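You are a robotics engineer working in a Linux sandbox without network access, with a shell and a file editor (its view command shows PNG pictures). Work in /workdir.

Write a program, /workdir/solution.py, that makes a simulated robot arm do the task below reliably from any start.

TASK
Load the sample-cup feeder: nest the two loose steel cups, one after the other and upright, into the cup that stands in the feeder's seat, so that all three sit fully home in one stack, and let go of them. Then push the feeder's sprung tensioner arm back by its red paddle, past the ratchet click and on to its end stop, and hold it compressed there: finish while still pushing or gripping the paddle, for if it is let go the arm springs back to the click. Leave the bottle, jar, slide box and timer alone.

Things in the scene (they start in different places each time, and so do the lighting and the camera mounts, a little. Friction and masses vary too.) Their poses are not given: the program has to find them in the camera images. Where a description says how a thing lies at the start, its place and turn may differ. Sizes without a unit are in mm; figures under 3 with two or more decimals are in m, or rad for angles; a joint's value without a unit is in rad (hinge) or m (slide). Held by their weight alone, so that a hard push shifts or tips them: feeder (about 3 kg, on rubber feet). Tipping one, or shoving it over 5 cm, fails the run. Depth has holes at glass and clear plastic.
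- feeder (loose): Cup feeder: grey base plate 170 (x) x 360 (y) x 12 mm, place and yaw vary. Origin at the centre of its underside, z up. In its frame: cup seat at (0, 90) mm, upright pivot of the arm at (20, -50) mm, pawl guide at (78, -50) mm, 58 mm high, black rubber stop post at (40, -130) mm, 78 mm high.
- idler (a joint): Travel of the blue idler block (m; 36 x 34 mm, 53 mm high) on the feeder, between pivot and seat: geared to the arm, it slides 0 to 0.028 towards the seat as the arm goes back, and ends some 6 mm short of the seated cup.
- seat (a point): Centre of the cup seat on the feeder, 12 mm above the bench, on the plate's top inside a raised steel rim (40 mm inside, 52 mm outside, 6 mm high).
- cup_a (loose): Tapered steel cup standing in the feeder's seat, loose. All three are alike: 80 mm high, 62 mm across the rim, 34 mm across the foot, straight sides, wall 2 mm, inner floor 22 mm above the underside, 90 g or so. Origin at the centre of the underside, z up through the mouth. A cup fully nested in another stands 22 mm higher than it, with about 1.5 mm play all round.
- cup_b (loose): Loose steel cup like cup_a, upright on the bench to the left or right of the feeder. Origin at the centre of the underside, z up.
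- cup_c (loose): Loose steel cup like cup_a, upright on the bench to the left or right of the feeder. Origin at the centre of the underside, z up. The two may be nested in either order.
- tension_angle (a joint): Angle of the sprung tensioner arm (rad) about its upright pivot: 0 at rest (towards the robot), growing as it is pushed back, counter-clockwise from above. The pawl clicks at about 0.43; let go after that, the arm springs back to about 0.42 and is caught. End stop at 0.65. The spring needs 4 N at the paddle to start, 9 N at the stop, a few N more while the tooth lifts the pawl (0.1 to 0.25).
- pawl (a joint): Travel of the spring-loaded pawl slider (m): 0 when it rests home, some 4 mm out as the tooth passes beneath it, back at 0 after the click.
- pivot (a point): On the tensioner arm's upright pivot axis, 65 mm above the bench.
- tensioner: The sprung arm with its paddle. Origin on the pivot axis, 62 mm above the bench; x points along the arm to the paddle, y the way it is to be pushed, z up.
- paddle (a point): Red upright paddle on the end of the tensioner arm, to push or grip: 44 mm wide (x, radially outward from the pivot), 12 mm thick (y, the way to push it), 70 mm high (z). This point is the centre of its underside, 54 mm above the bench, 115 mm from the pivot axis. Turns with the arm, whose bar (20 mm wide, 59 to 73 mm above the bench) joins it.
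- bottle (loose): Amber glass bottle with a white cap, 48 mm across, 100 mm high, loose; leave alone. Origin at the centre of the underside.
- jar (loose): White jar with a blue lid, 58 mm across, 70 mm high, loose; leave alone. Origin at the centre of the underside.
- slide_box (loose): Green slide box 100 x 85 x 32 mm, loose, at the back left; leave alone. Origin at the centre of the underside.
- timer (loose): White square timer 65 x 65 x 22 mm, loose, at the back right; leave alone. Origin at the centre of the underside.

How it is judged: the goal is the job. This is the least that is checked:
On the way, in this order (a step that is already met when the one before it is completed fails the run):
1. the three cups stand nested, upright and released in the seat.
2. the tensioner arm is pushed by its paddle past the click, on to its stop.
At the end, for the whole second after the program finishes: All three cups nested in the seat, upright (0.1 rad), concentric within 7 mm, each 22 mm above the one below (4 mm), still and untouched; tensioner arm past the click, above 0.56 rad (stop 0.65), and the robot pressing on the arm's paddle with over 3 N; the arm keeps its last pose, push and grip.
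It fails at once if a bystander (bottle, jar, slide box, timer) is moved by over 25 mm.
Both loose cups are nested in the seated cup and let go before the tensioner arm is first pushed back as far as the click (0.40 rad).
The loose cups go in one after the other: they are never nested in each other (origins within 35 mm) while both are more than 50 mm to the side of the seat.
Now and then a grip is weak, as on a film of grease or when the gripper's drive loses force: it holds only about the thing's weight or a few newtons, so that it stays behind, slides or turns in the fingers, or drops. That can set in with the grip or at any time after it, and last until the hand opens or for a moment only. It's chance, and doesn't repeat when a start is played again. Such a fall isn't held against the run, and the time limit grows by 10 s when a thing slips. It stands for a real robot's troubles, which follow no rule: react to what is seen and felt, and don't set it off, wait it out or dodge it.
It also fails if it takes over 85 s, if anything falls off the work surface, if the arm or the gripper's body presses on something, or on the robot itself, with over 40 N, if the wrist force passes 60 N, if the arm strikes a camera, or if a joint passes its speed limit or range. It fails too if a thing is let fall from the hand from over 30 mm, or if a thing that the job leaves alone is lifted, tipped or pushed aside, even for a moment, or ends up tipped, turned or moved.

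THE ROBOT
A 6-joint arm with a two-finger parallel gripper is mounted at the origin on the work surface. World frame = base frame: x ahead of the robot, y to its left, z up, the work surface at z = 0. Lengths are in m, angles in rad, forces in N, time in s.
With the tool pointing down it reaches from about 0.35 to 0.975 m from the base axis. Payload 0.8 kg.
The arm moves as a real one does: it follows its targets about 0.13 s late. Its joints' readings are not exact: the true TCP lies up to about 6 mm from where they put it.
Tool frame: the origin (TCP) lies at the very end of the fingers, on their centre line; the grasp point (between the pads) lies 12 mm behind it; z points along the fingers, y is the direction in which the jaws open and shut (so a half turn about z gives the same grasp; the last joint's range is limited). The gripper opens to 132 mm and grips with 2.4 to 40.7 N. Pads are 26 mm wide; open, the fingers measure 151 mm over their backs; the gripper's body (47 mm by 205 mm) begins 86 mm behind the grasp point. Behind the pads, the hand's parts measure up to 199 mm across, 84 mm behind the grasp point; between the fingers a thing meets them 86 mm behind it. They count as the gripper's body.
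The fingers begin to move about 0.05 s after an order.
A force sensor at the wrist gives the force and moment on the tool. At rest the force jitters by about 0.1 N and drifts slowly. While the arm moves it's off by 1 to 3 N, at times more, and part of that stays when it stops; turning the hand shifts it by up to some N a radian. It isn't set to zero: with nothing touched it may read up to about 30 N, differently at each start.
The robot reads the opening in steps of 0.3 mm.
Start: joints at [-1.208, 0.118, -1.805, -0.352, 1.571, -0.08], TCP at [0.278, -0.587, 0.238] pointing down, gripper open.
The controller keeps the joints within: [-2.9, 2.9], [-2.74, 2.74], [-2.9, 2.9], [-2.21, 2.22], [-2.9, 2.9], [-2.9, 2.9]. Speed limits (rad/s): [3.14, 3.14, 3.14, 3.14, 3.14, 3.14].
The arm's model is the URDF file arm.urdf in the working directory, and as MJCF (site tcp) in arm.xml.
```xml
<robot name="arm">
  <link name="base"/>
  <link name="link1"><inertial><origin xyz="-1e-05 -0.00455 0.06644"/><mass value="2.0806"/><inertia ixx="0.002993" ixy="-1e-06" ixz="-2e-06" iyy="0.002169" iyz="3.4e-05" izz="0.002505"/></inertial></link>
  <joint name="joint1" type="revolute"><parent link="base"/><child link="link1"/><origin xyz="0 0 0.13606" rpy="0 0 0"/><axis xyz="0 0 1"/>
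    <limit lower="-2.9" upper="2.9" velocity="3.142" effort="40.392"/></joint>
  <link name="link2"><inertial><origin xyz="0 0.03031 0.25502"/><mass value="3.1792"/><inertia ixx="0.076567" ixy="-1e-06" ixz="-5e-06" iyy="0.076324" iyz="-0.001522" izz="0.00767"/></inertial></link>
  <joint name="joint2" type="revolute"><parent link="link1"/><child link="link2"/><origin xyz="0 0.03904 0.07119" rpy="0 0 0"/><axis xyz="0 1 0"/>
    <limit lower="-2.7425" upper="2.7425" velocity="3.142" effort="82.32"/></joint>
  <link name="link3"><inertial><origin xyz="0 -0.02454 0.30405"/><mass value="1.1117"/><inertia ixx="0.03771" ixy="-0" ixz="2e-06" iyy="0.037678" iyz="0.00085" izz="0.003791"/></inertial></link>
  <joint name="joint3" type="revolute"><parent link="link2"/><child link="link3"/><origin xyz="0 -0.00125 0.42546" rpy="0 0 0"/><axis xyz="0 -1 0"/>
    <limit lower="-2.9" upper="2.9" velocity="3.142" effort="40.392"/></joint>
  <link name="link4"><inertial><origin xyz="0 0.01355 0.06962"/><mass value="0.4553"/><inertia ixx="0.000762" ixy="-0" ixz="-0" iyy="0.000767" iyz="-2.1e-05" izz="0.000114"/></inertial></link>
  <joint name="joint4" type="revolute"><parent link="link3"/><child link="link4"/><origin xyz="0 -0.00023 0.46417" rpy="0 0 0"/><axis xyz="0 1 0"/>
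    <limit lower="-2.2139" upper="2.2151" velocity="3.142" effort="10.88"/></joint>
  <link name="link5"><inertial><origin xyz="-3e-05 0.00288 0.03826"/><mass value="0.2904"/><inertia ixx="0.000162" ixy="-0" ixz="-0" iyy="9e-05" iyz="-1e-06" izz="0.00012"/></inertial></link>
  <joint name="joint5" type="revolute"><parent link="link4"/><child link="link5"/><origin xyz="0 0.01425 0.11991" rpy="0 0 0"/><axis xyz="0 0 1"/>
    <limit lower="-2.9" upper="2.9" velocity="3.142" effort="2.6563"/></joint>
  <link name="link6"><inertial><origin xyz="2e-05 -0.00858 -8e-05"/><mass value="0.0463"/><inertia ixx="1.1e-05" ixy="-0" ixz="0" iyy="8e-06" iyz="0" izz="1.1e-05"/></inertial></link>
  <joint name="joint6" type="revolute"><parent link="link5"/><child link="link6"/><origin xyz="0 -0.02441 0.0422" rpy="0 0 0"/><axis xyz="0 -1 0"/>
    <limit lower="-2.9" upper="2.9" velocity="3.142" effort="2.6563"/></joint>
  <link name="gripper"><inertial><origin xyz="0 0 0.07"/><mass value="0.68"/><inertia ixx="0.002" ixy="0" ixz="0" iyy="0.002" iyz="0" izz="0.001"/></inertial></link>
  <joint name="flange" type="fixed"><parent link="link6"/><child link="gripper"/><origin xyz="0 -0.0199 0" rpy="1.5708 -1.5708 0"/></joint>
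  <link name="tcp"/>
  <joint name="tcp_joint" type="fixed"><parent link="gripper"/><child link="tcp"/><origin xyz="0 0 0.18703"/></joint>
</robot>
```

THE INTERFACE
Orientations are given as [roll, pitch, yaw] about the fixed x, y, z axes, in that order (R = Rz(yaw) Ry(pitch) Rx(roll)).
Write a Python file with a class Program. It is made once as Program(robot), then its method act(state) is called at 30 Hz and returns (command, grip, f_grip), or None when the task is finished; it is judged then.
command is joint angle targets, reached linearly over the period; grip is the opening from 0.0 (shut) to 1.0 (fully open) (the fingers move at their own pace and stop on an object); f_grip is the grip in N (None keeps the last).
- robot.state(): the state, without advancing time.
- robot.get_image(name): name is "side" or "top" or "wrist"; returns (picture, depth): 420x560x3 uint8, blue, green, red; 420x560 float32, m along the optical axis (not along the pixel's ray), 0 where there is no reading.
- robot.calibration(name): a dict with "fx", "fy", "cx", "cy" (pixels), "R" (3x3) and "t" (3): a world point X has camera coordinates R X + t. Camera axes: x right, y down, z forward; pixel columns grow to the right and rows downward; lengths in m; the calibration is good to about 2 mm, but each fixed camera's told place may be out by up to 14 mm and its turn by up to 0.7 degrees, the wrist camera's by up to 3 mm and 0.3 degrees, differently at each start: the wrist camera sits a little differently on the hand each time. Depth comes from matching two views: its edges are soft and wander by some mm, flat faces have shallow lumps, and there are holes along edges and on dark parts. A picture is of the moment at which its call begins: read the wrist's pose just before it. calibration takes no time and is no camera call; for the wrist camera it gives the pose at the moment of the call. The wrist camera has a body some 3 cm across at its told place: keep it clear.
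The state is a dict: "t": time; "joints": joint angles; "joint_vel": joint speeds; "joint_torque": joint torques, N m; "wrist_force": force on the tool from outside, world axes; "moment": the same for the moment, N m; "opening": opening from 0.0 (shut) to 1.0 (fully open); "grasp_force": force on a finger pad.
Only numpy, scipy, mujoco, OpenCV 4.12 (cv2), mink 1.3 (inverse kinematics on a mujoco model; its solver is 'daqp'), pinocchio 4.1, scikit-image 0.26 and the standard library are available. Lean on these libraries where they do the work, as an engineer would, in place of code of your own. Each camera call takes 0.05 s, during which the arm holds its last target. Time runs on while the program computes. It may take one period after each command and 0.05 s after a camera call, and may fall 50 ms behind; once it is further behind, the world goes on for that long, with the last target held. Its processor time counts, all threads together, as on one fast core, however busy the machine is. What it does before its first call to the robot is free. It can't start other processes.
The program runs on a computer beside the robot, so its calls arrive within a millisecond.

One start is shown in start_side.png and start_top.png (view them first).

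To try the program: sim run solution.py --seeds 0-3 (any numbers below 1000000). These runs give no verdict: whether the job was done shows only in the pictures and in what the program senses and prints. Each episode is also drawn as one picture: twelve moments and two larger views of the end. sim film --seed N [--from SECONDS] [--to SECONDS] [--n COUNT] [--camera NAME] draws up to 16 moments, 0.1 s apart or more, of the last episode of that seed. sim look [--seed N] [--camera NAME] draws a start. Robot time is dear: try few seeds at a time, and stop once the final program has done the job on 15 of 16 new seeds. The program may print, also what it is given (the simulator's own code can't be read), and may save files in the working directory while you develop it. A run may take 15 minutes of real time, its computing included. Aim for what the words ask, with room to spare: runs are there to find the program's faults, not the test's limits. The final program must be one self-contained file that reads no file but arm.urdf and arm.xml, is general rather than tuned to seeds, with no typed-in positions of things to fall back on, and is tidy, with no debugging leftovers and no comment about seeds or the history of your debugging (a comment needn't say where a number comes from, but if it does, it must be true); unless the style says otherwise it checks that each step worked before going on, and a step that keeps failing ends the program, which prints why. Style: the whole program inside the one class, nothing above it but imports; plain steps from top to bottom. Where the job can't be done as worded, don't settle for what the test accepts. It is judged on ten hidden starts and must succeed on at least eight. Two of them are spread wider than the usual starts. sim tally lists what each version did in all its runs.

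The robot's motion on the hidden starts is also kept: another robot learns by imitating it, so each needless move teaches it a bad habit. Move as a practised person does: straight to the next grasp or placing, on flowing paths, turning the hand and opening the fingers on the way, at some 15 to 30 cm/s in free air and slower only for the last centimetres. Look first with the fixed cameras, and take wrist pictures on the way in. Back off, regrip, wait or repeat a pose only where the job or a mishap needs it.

View /workdir/start_side.png

View /workdir/start_top.png

```bash
cd /workdir; ls -la; cat arm.xml; sim --help; nproc
```

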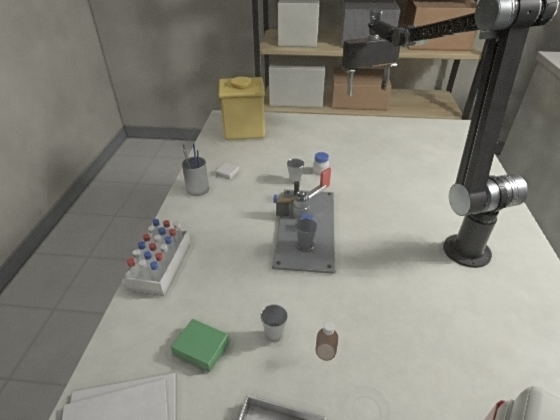

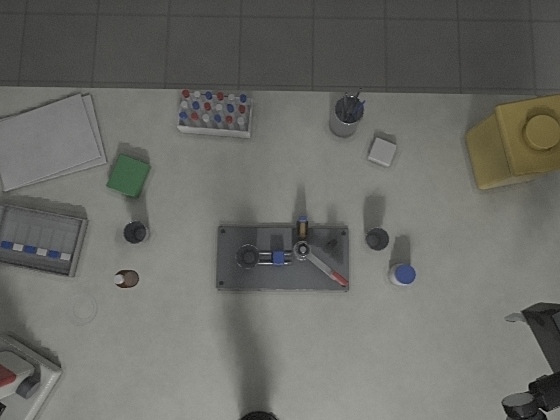

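```text
total 584
drwxr-xr-x  3 agent agent   4096 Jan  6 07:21 .
drwxr-xr-x 23 root  root    4096 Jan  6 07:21 ..
-rw-r--r--  1 agent agent   3028 Jan  1  1970 arm.urdf
-rw-r--r--  1 agent agent   2073 Jan  1  1970 arm.xml
drwxr-xr-x  2 agent agent   4096 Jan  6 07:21 pics
-rw-r--r--  1 agent agent 280691 Jan  1  1970 start_side.png
-rw-r--r--  1 agent agent 293800 Jan  1  1970 start_top.png
<mujoco model="arm">
  <compiler angle="radian" eulerseq="XYZ"/>
  <worldbody>
    <body name="link1" pos="0 0 0.13606" euler="0 0 0">
      <joint name="joint1" axis="0 0 1" range="-2.9 2.9" armature="0.207"/>
      <inertial pos="-1e-05 -0.00455 0.06644" mass="2.0806" fullinertia="0.002993 0.002169 0.002505 -1e-06 -2e-06 3.4e-05"/>
      <body name="link2" pos="0 0.03904 0.07119" euler="0 0 0">
        <joint name="joint2" axis="0 1 0" range="-2.7425 2.7425" armature="0.396"/>
        <inertial pos="0 0.03031 0.25502" mass="3.1792" fullinertia="0.076567 0.076324 0.00767 -1e-06 -5e-06 -0.001522"/>
        <body name="link3" pos="0 -0.00125 0.42546" euler="0 0 0">
          <joint name="joint3" axis="0 -1 0" range="-2.9 2.9" armature="0.128"/>
          <inertial pos="0 -0.02454 0.30405" mass="1.1117" fullinertia="0.03771 0.037678 0.003791 -0 2e-06 0.00085"/>
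          <body name="link4" pos="0 -0.00023 0.46417" euler="0 0 0">
            <joint name="joint4" axis="0 1 0" range="-2.2139 2.2151" armature="0.0216"/>
            <inertial pos="0 0.01355 0.06962" mass="0.4553" fullinertia="0.000762 0.000767 0.000114 -0 -0 -2.1e-05"/>
            <body name="link5" pos="0 0.01425 0.11991" euler="0 0 0">
              <joint name="joint5" axis="0 0 1" range="-2.9 2.9" armature="0.00568"/>
              <inertial pos="-3e-05 0.00288 0.03826" mass="0.2904" fullinertia="0.000162 9e-05 0.00012 -0 -0 -1e-06"/>
              <body name="link6" pos="0 -0.02441 0.0422" euler="0 0 0">
                <joint name="joint6" axis="0 -1 0" range="-2.9 2.9" armature="0.00251"/>
                <inertial pos="2e-05 -0.00858 -8e-05" mass="0.0463" fullinertia="1.1e-05 8e-06 1.1e-05 -0 0 0"/>
                <body name="gripper" pos="0 -0.0199 0" euler="1.5708 -1.5708 0">
                  <inertial pos="0 0 0.070" mass="0.68" diaginertia="0.002 0.002 0.001"/>
                  <site name="tcp" pos="0 0 0.18703"/>
                </body>
              </body>
            </body>
          </body>
        </body>
      </body>
    </body>
  </worldbody>
</mujoco>usage: sim [-h] {run,look,film,tally} ...

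positional arguments:
  {run,look,film,tally}

options:
  -h, --help            show this help message and exit
4
```

```bash
cd /workdir; for c in run look film tally; do sim $c --help; done; ls pics; which python python3; python3 -c "import mujoco,cv2,mink;print(mujoco.__version__)"; python3 -c "import matplotlib"
```

```text
usage: sim run [-h] [--seeds SEEDS] [--film] program

positional arguments:
  program

options:
  -h, --help     show this help message and exit
  --seeds SEEDS
  --film
usage: sim look [-h] [--seed SEED] [--camera CAMERA]

options:
  -h, --help       show this help message and exit
  --seed SEED
  --camera CAMERA
usage: sim film [-h] [--seed SEED] [--from START] [--to STOP] [--n N]
                [--camera CAMERA]

options:
  -h, --help       show this help message and exit
  --seed SEED
  --from START
  --to STOP
  --n N
  --camera CAMERA
usage: sim tally [-h] [program]

positional arguments:
  program

options:
  -h, --help  show this help message and exit
/bin/python
/bin/python3
3.10.0
Traceback (most recent call last):
  File "<string>", line 1, in <module>
    import matplotlib
ModuleNotFoundError: No module named 'matplotlib'
```

```bash
cd /workdir; mkdir -p dev data; cat > dev/cap.py <<'E'
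import numpy as np, pickle, time, os
class Program:
    def __init__(s, robot):
        s.r=robot
        d={'state':robot.state()}
        for n in ('top','side','wrist'):
            c=robot.calibration(n); im,dp=robot.get_image(n)
            d[n]=(im,dp,c)
        d['top2']=robot.get_image('top')+(robot.calibration('top'),)
        k=len(os.listdir('/workdir/data'))
        pickle.dump(d,open('/workdir/data/s%02d_%d.pkl'%(k,os.getpid()),'wb'))
        print(k,d['state'])
        for n in ('top','side','wrist'): print(n,d[n][2])
    def act(s,state): return None
E
sim run dev/cap.py --seeds 0-0; ls data pics
```

```text
seed 0: ran (1.5 s)
  peaks (forces smoothed over 0.04 s; joint_speed as a share of its limit): {'wrist_N': 1.18, 'joint_speed': 0.01}
  printed:
    0 {'t': 0.0, 'joints': array([-1.20815241,  0.11818579, -1.81733041, -0.33782571,  1.57340794,
           -0.08021958]), 'joint_vel': array([ 0.00030038, -0.01245532,  0.03646666, -0.03713357,  0.00955473,
           -0.00088043]), 'joint_torque': array([ 5.47797628e-02, -1.80609758e+01,  1.05617619e+01, -1.77051358e+00,
           -1.30429479e-02,  2.68756363e-02]), 'wrist_force': array([  7.22450049,  14.00140375, -23.45974474]), 'moment': array([ 0.41738757, -0.03422014,  0.10895442]), 'grasp_force': 0.0, 'opening': 0.9989950128457002}
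    top {'fx': 433.02640578714806, 'fy': 433.02640578714806, 'cx': 274.78099874572166, 'cy': 214.60175241349322, 'R': array([[-0.0130137 , -0.99991452,  0.00126165],
           [-0.99110378,  0.01273187, -0.13248092],
           [ 0.13245353, -0.00297449, -0.99118475]]), 't': array([-0.03573387,  0.58574541,  1.13484561])}
    side {'fx': 395.0431588392004, 'fy': 395.0431588392004, 'cx': 275.5529592753541, 'cy': 207.66494995167156, 'R': array([[-0.98935166, -0.14402831,  0.02095568],
           [-0.10793223,  0.62944005, -0.76951664],
           [ 0.09764184, -0.76358436, -0.63828285]]), 't': array([0.56373554, 0.13229123, 1.09388092])}
    wrist {'fx': 428.234513459781, 'fy': 428.234513459781, 'cx': 286.5072845200433, 'cy': 207.37626952868652, 'R': array([[-0.9035746 , -0.42839769, -0.00532489],
           [-0.41294528,  0.86753654,  0.27723015],
           [-0.11414522,  0.25269701, -0.96078879]]), 't': array([-0.02012457,  0.57961528,  0.57438593])}
1 run
data:
s00_951.pkl

pics:
```

```bash
cd /workdir; sim run dev/cap.py --seeds 1-15 | grep -E "^seed"; ls data pics; cat > dev/v.py <<'E'
import pickle,glob,cv2,numpy as np
fs=sorted(glob.glob('data/s*.pkl'))
for cam in ('top','side'):
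  ims=[pickle.load(open(f,'rb'))[cam][0] for f in fs]
  cv2.imwrite('pics/all_%s.png'%cam,np.vstack([np.hstack(ims[i:i+4]) for i in range(0,16,4)]))
E
python dev/v.py
```

```text
seed 1: ran (1.5 s)
seed 2: ran (1.5 s)
seed 3: ran (1.5 s)
seed 4: ran (1.5 s)
seed 5: ran (1.5 s)
seed 6: ran (1.5 s)
seed 7: ran (1.5 s)
seed 8: ran (1.5 s)
seed 9: ran (1.5 s)
seed 10: ran (1.5 s)
seed 11: ran (1.5 s)
seed 12: ran (1.5 s)
seed 13: ran (1.5 s)
seed 14: ran (1.5 s)
seed 15: ran (1.5 s)
data:
s00_951.pkl
s01_1148.pkl
s02_1151.pkl
s03_1149.pkl
s04_1153.pkl
s05_1857.pkl
s06_1854.pkl
s07_1860.pkl
s08_1863.pkl
s09_2558.pkl
s10_2561.pkl
s11_2567.pkl
s12_2564.pkl
s13_3448.pkl
s14_3451.pkl
s15_3454.pkl

pics:
```

View /workdir/pics/all_top.png

View /workdir/pics/all_side.png

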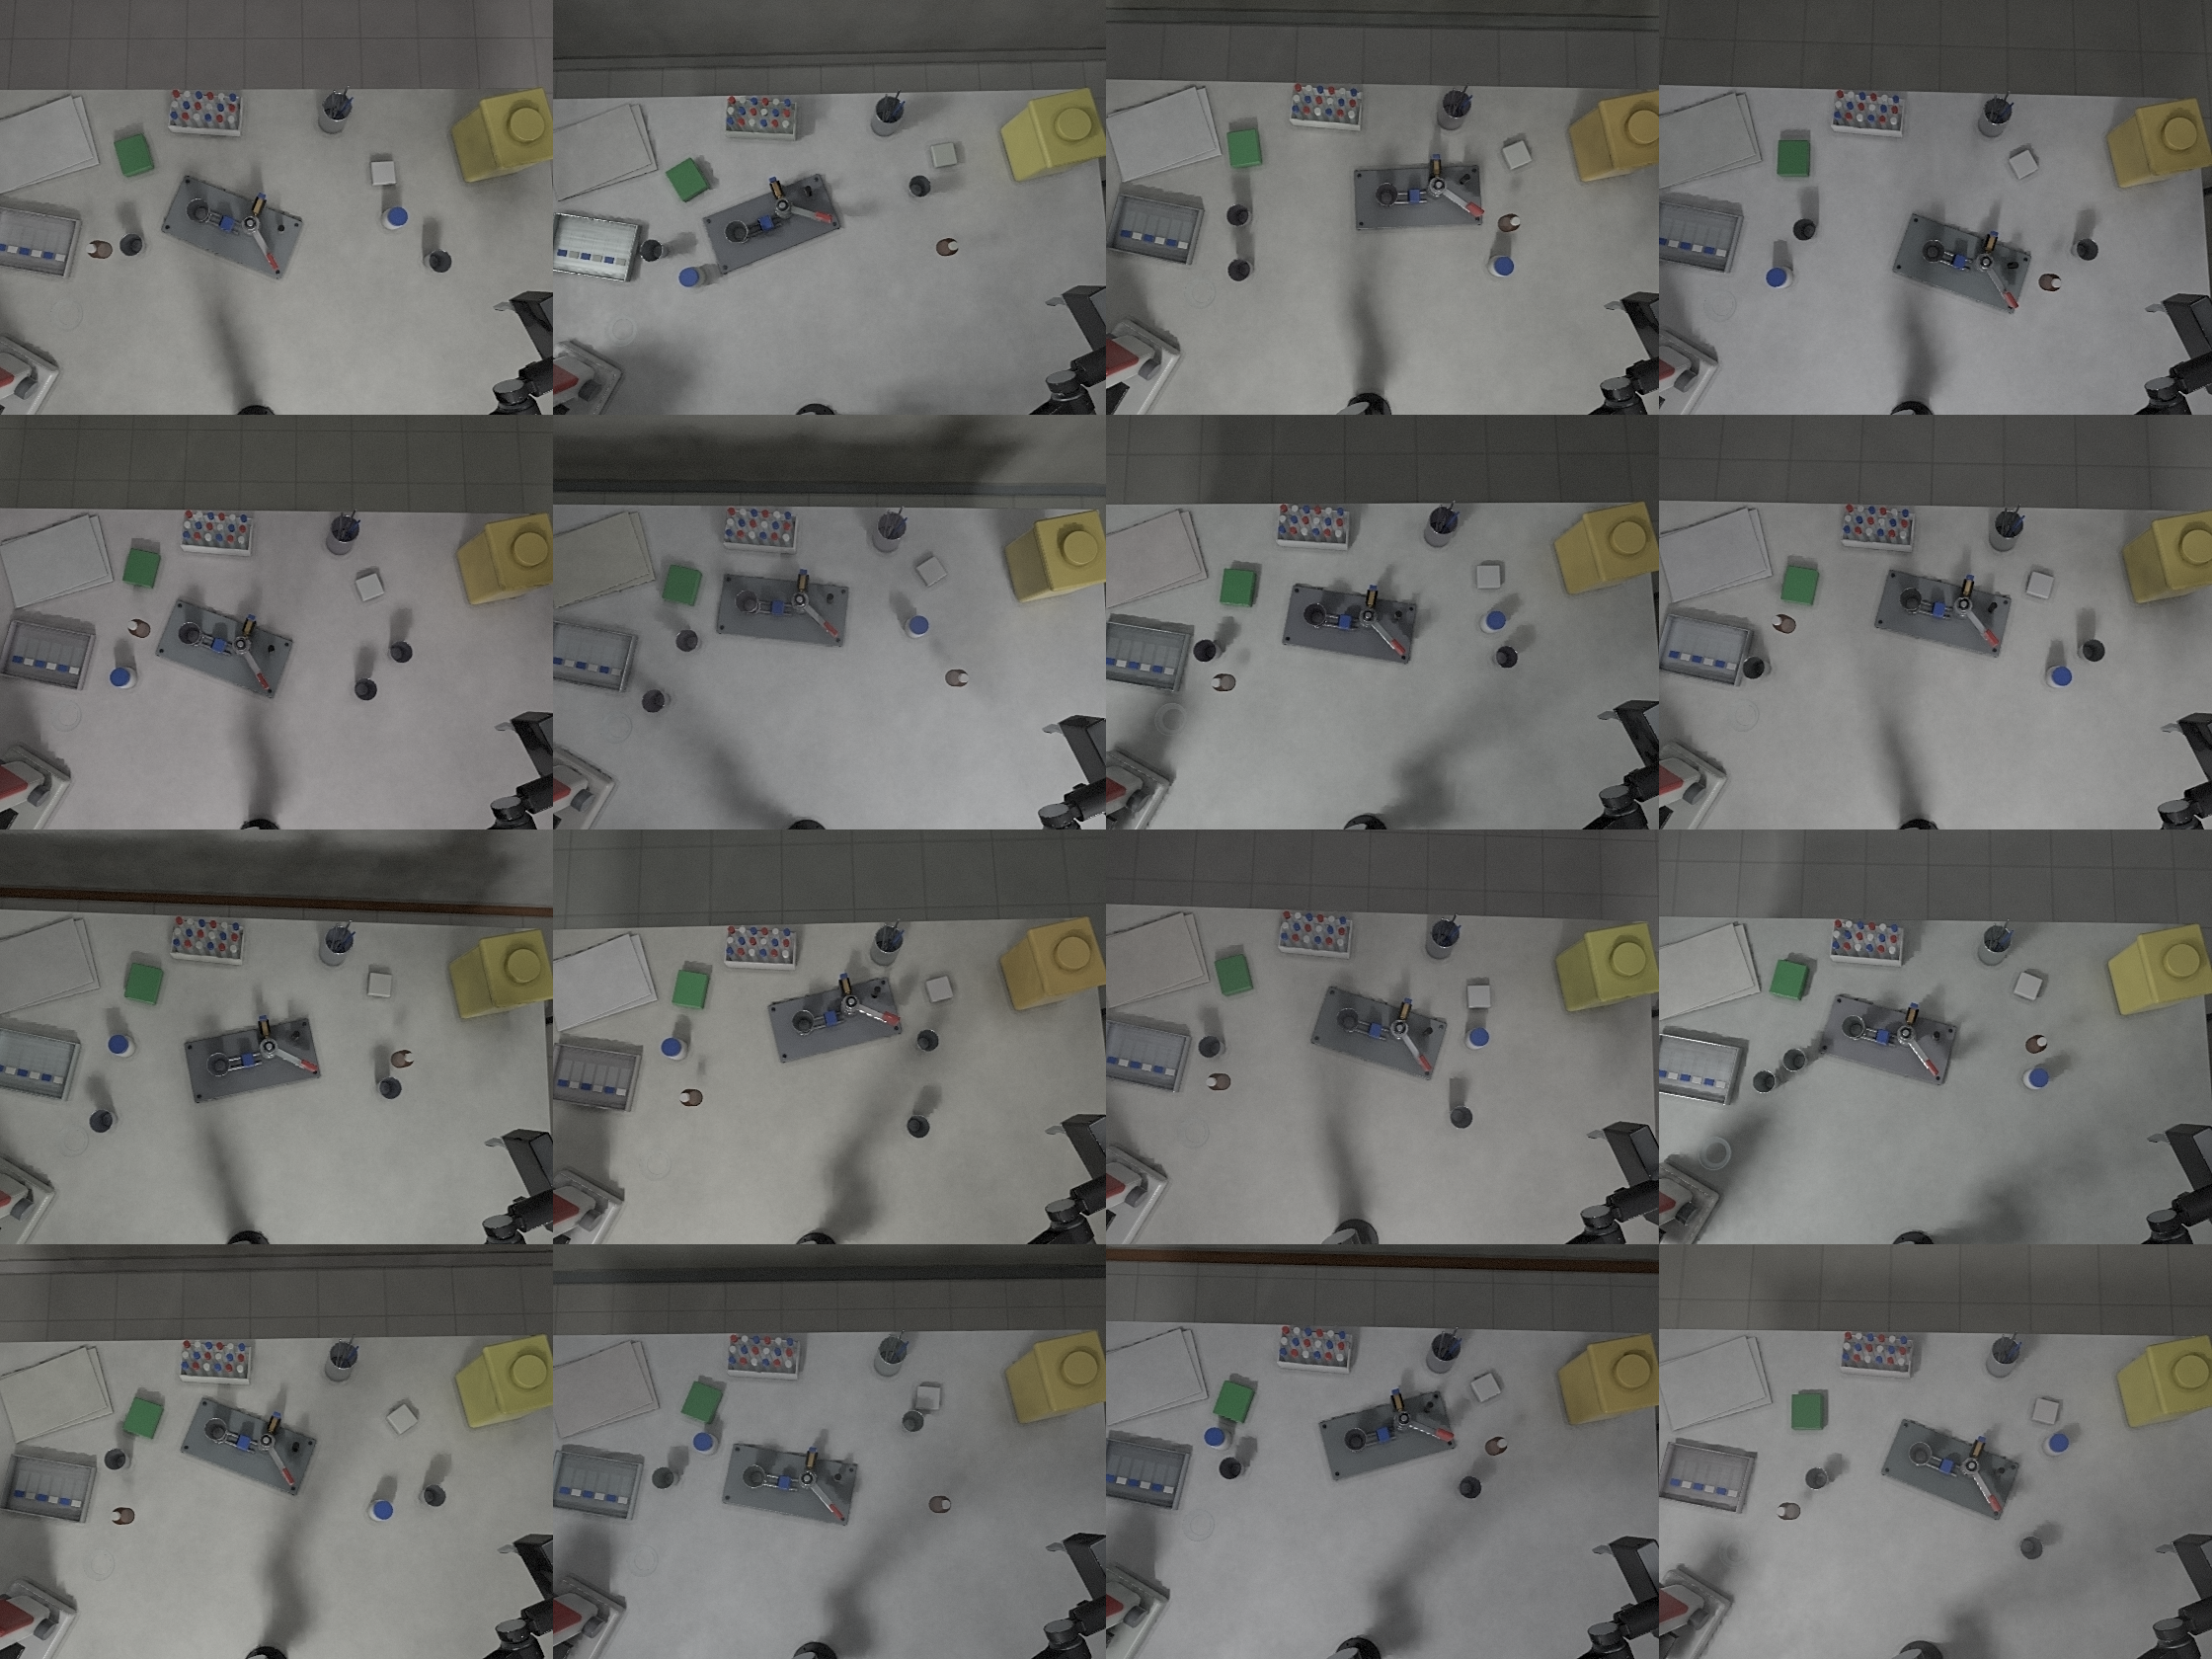

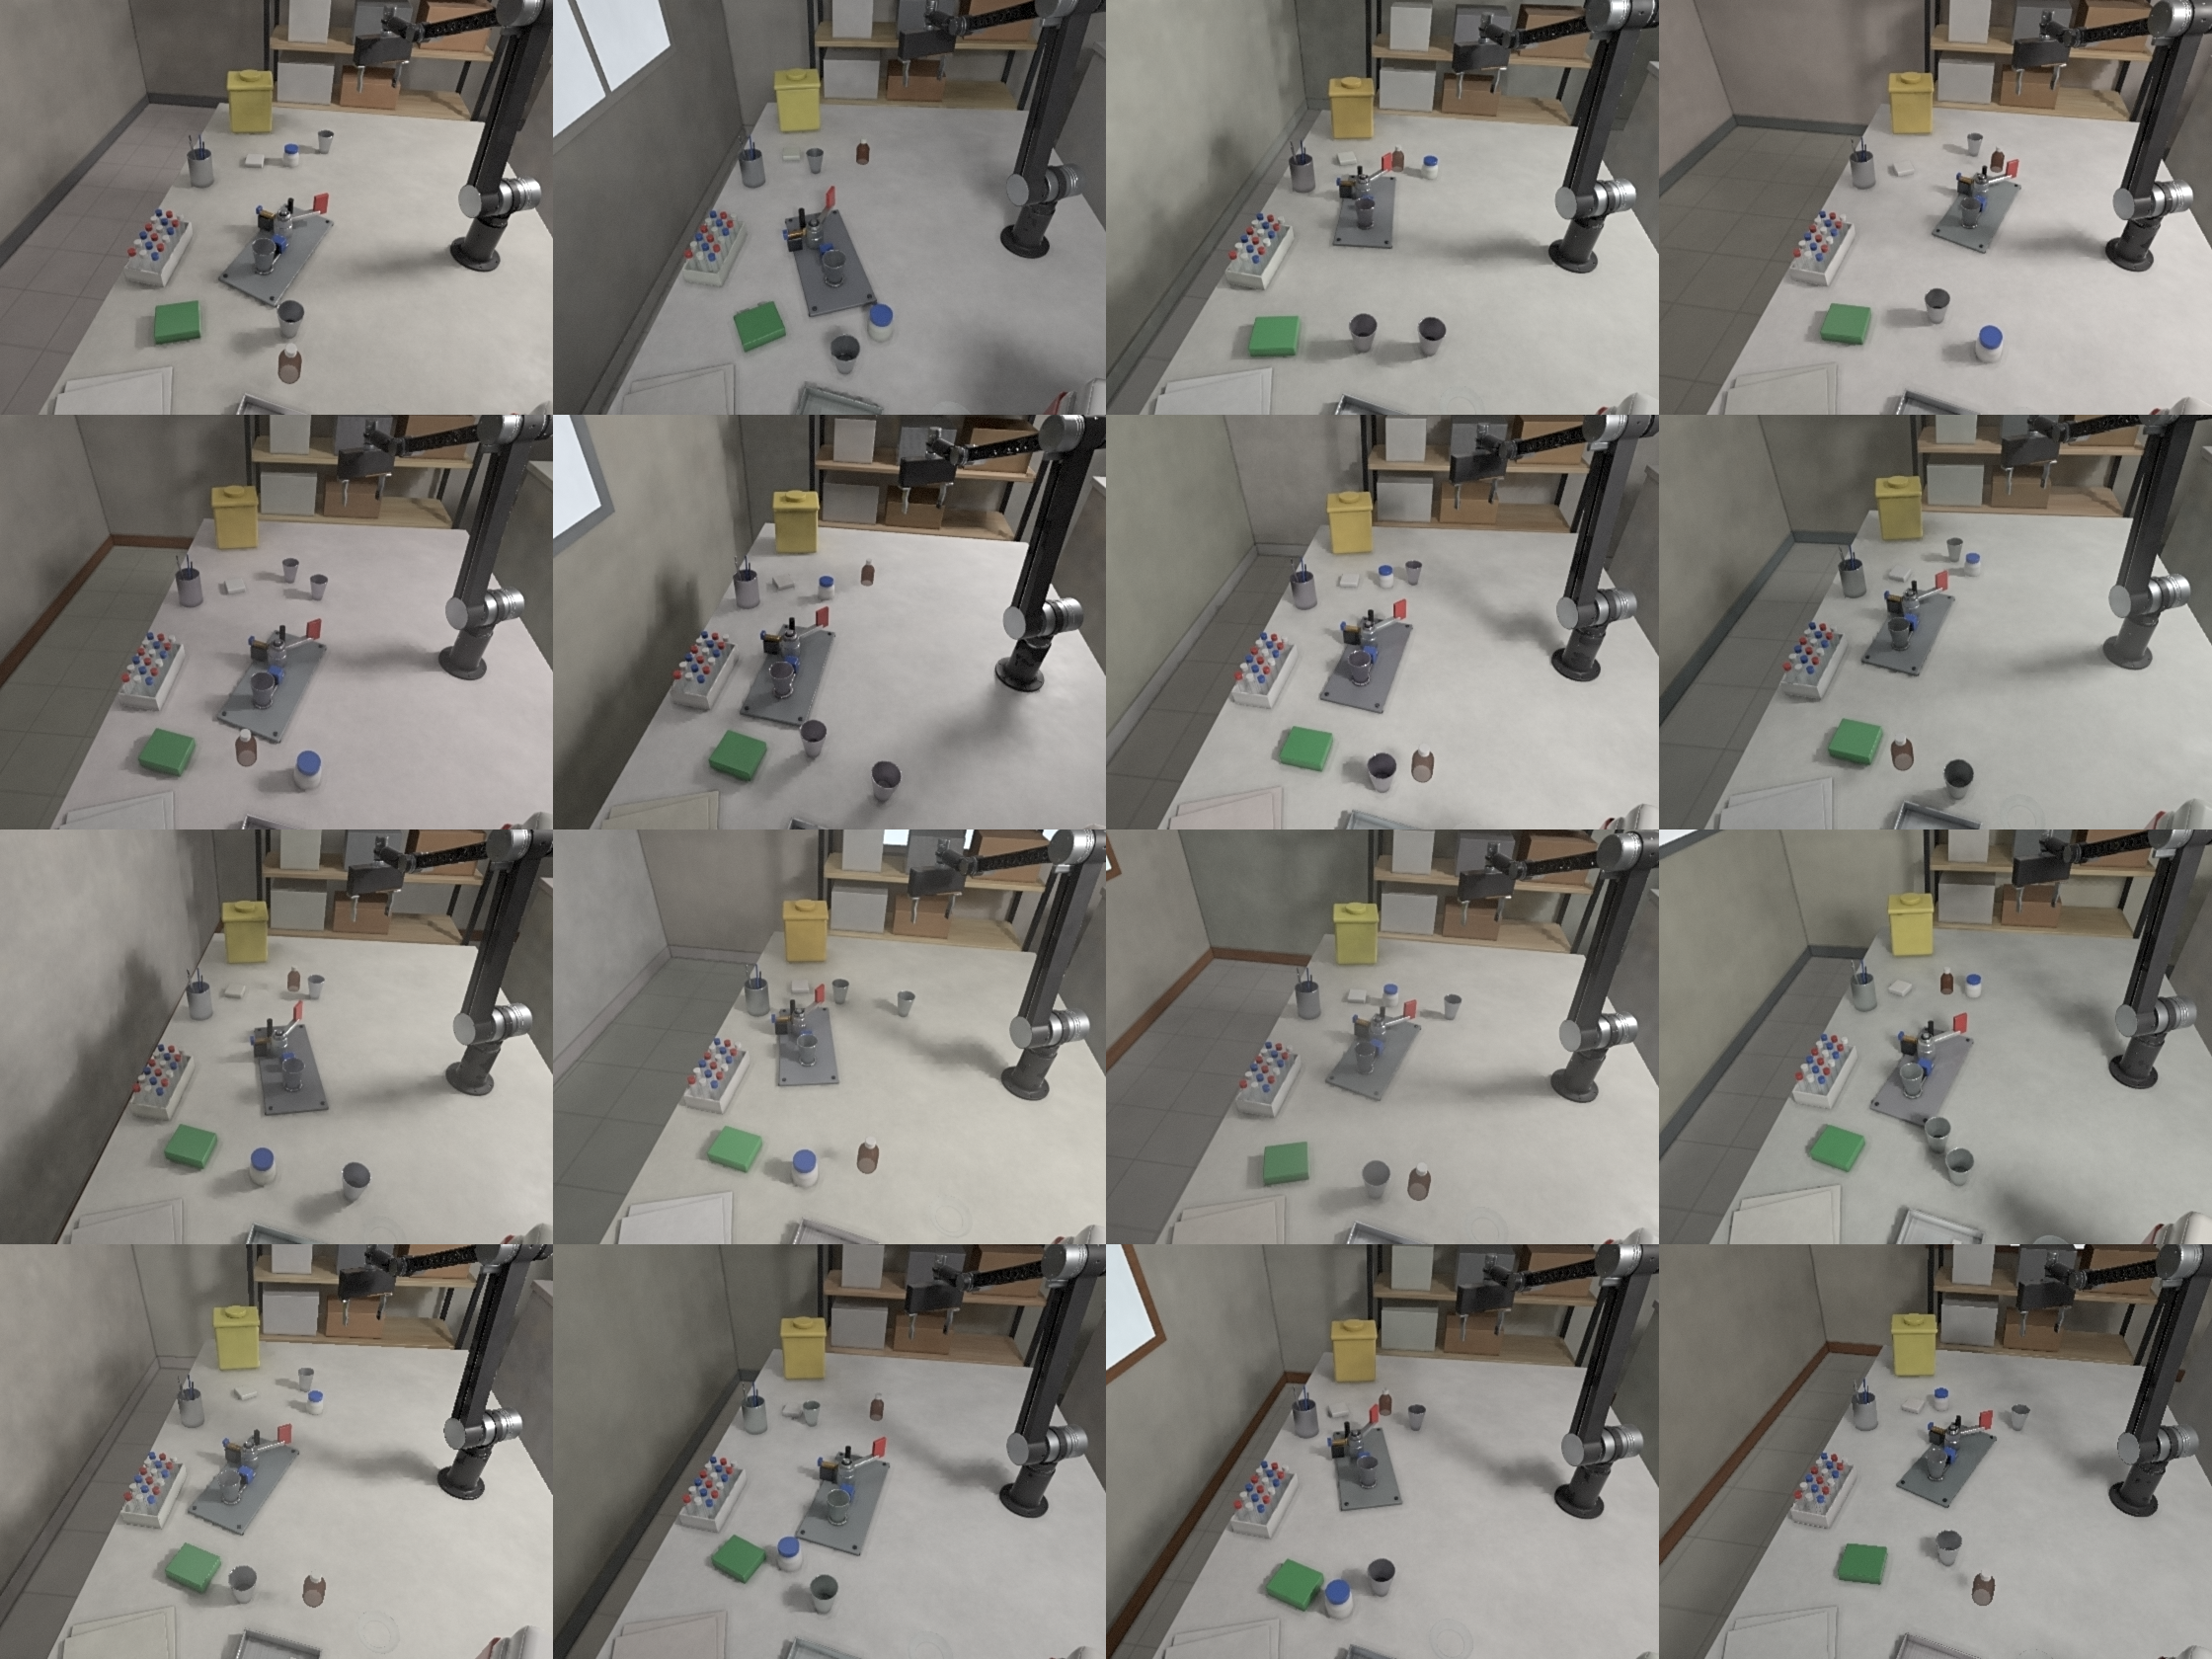

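```bash
cd /workdir; cat > dev/u.py <<'E'
import pickle,glob,cv2,numpy as np
def cloud(dp,c):
    v,u=np.mgrid[:dp.shape[0],:dp.shape[1]]
    P=np.stack([(u-c['cx'])/c['fx']*dp,(v-c['cy'])/c['fy']*dp,dp],-1)
    return (P-c['t'])@c['R']
def hcol(dp,c,lo=-0.02,hi=0.13):
    W=cloud(dp,c); h=np.clip((W[...,2]-lo)/(hi-lo),0,1)
    o=cv2.applyColorMap((h*255).astype(np.uint8),cv2.COLORMAP_TURBO); o[dp==0]=0
    return o
def load(i): return pickle.load(open(sorted(glob.glob('/workdir/data/s*.pkl'))[i],'rb'))
E
cat > dev/v2.py <<'E'
from u import *
rows=[]
for i in (0,11):
  d=load(i)
  im,dp,c=d['top']
  f=lambda a:cv2.resize(a[120:320,60:480],None,fx=2.5,fy=2.5,interpolation=cv2.INTER_NEAREST)
  rows.append(np.hstack([f(im),f(hcol(dp,c))]))
  im,dp,c=d['side']
  f=lambda a:cv2.resize(a[120:400,150:360],None,fx=2.5,fy=2.5,interpolation=cv2.INTER_NEAREST)
  w=cv2.resize(d['wrist'][0],(525,700)); w2=cv2.resize(hcol(*d['wrist'][1:],hi=0.4),(525,700))
  rows.append(np.hstack([f(im),f(hcol(dp,c)),w,w2]))
cv2.imwrite('/workdir/pics/d.png',np.vstack(rows[:3]))
import mujoco
m=mujoco.MjModel.from_xml_path('/workdir/arm.xml');D=mujoco.MjData(m)
np.set_printoptions(precision=4,suppress=True)
for i in range(6):
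  d=load(i);D.qpos[:]=d['state']['joints'];mujoco.mj_kinematics(m,D)
  p=D.site_xpos[0];R=D.site_xmat[0].reshape(3,3);c=d['wrist'][2]
  print(p,R.T@(-c['R'].T@c['t']-p),(R.T@c['R'].T).ravel(),c['fx'])
  for n in('top','side'): c=d[n][2];print('   ',n,-c['R'].T@c['t'])
print(R)
E
python dev/v2.py
```

View /workdir/pics/d.png

```text
[ 0.2759 -0.5794  0.2286] [ 0.07    0.0225 -0.1645] [-0.     -0.9678 -0.2516  1.      0.0001 -0.0006  0.0006 -0.2516  0.9678] 428.234513459781
    top [ 0.4298 -0.0398  1.2025]
    side [0.4652 0.8332 0.7882]
[ 0.2759 -0.5794  0.2285] [ 0.07    0.0225 -0.1646] [ 0.     -0.9678 -0.2516  1.      0.0001 -0.0005  0.0006 -0.2516  0.9678] 428.234513459781
    top [ 0.4024 -0.0262  1.2172]
    side [0.465  0.8467 0.8036]
[ 0.2759 -0.5794  0.2285] [ 0.07    0.0225 -0.1646] [-0.     -0.9678 -0.2515  1.      0.0001 -0.0005  0.0005 -0.2515  0.9678] 428.234513459781
    top [ 0.4329 -0.0294  1.2307]
    side [0.4446 0.8647 0.7927]
[ 0.2759 -0.5794  0.2285] [ 0.07    0.0225 -0.1646] [-0.     -0.9678 -0.2516  1.      0.0001 -0.0006  0.0006 -0.2516  0.9678] 428.234513459781
    top [ 0.4208 -0.0131  1.2314]
    side [0.4635 0.8556 0.8267]
[ 0.2759 -0.5794  0.2285] [ 0.07    0.0225 -0.1646] [-0.     -0.9678 -0.2515  1.      0.0001 -0.0005  0.0006 -0.2515  0.9678] 428.234513459781
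    top [ 0.4051 -0.0405  1.2171]
    side [0.4803 0.8168 0.8183]
[ 0.2759 -0.5794  0.2286] [ 0.07    0.0225 -0.1645] [ 0.     -0.9678 -0.2516  1.      0.0002 -0.0006  0.0006 -0.2516  0.9678] 428.234513459781
    top [ 0.4401 -0.041   1.2152]
    side [0.4621 0.8413 0.8078]
[[ 0.4283 -0.9036 -0.0071]
 [-0.9032 -0.4284  0.0261]
 [-0.0266 -0.0047 -0.9996]]
```

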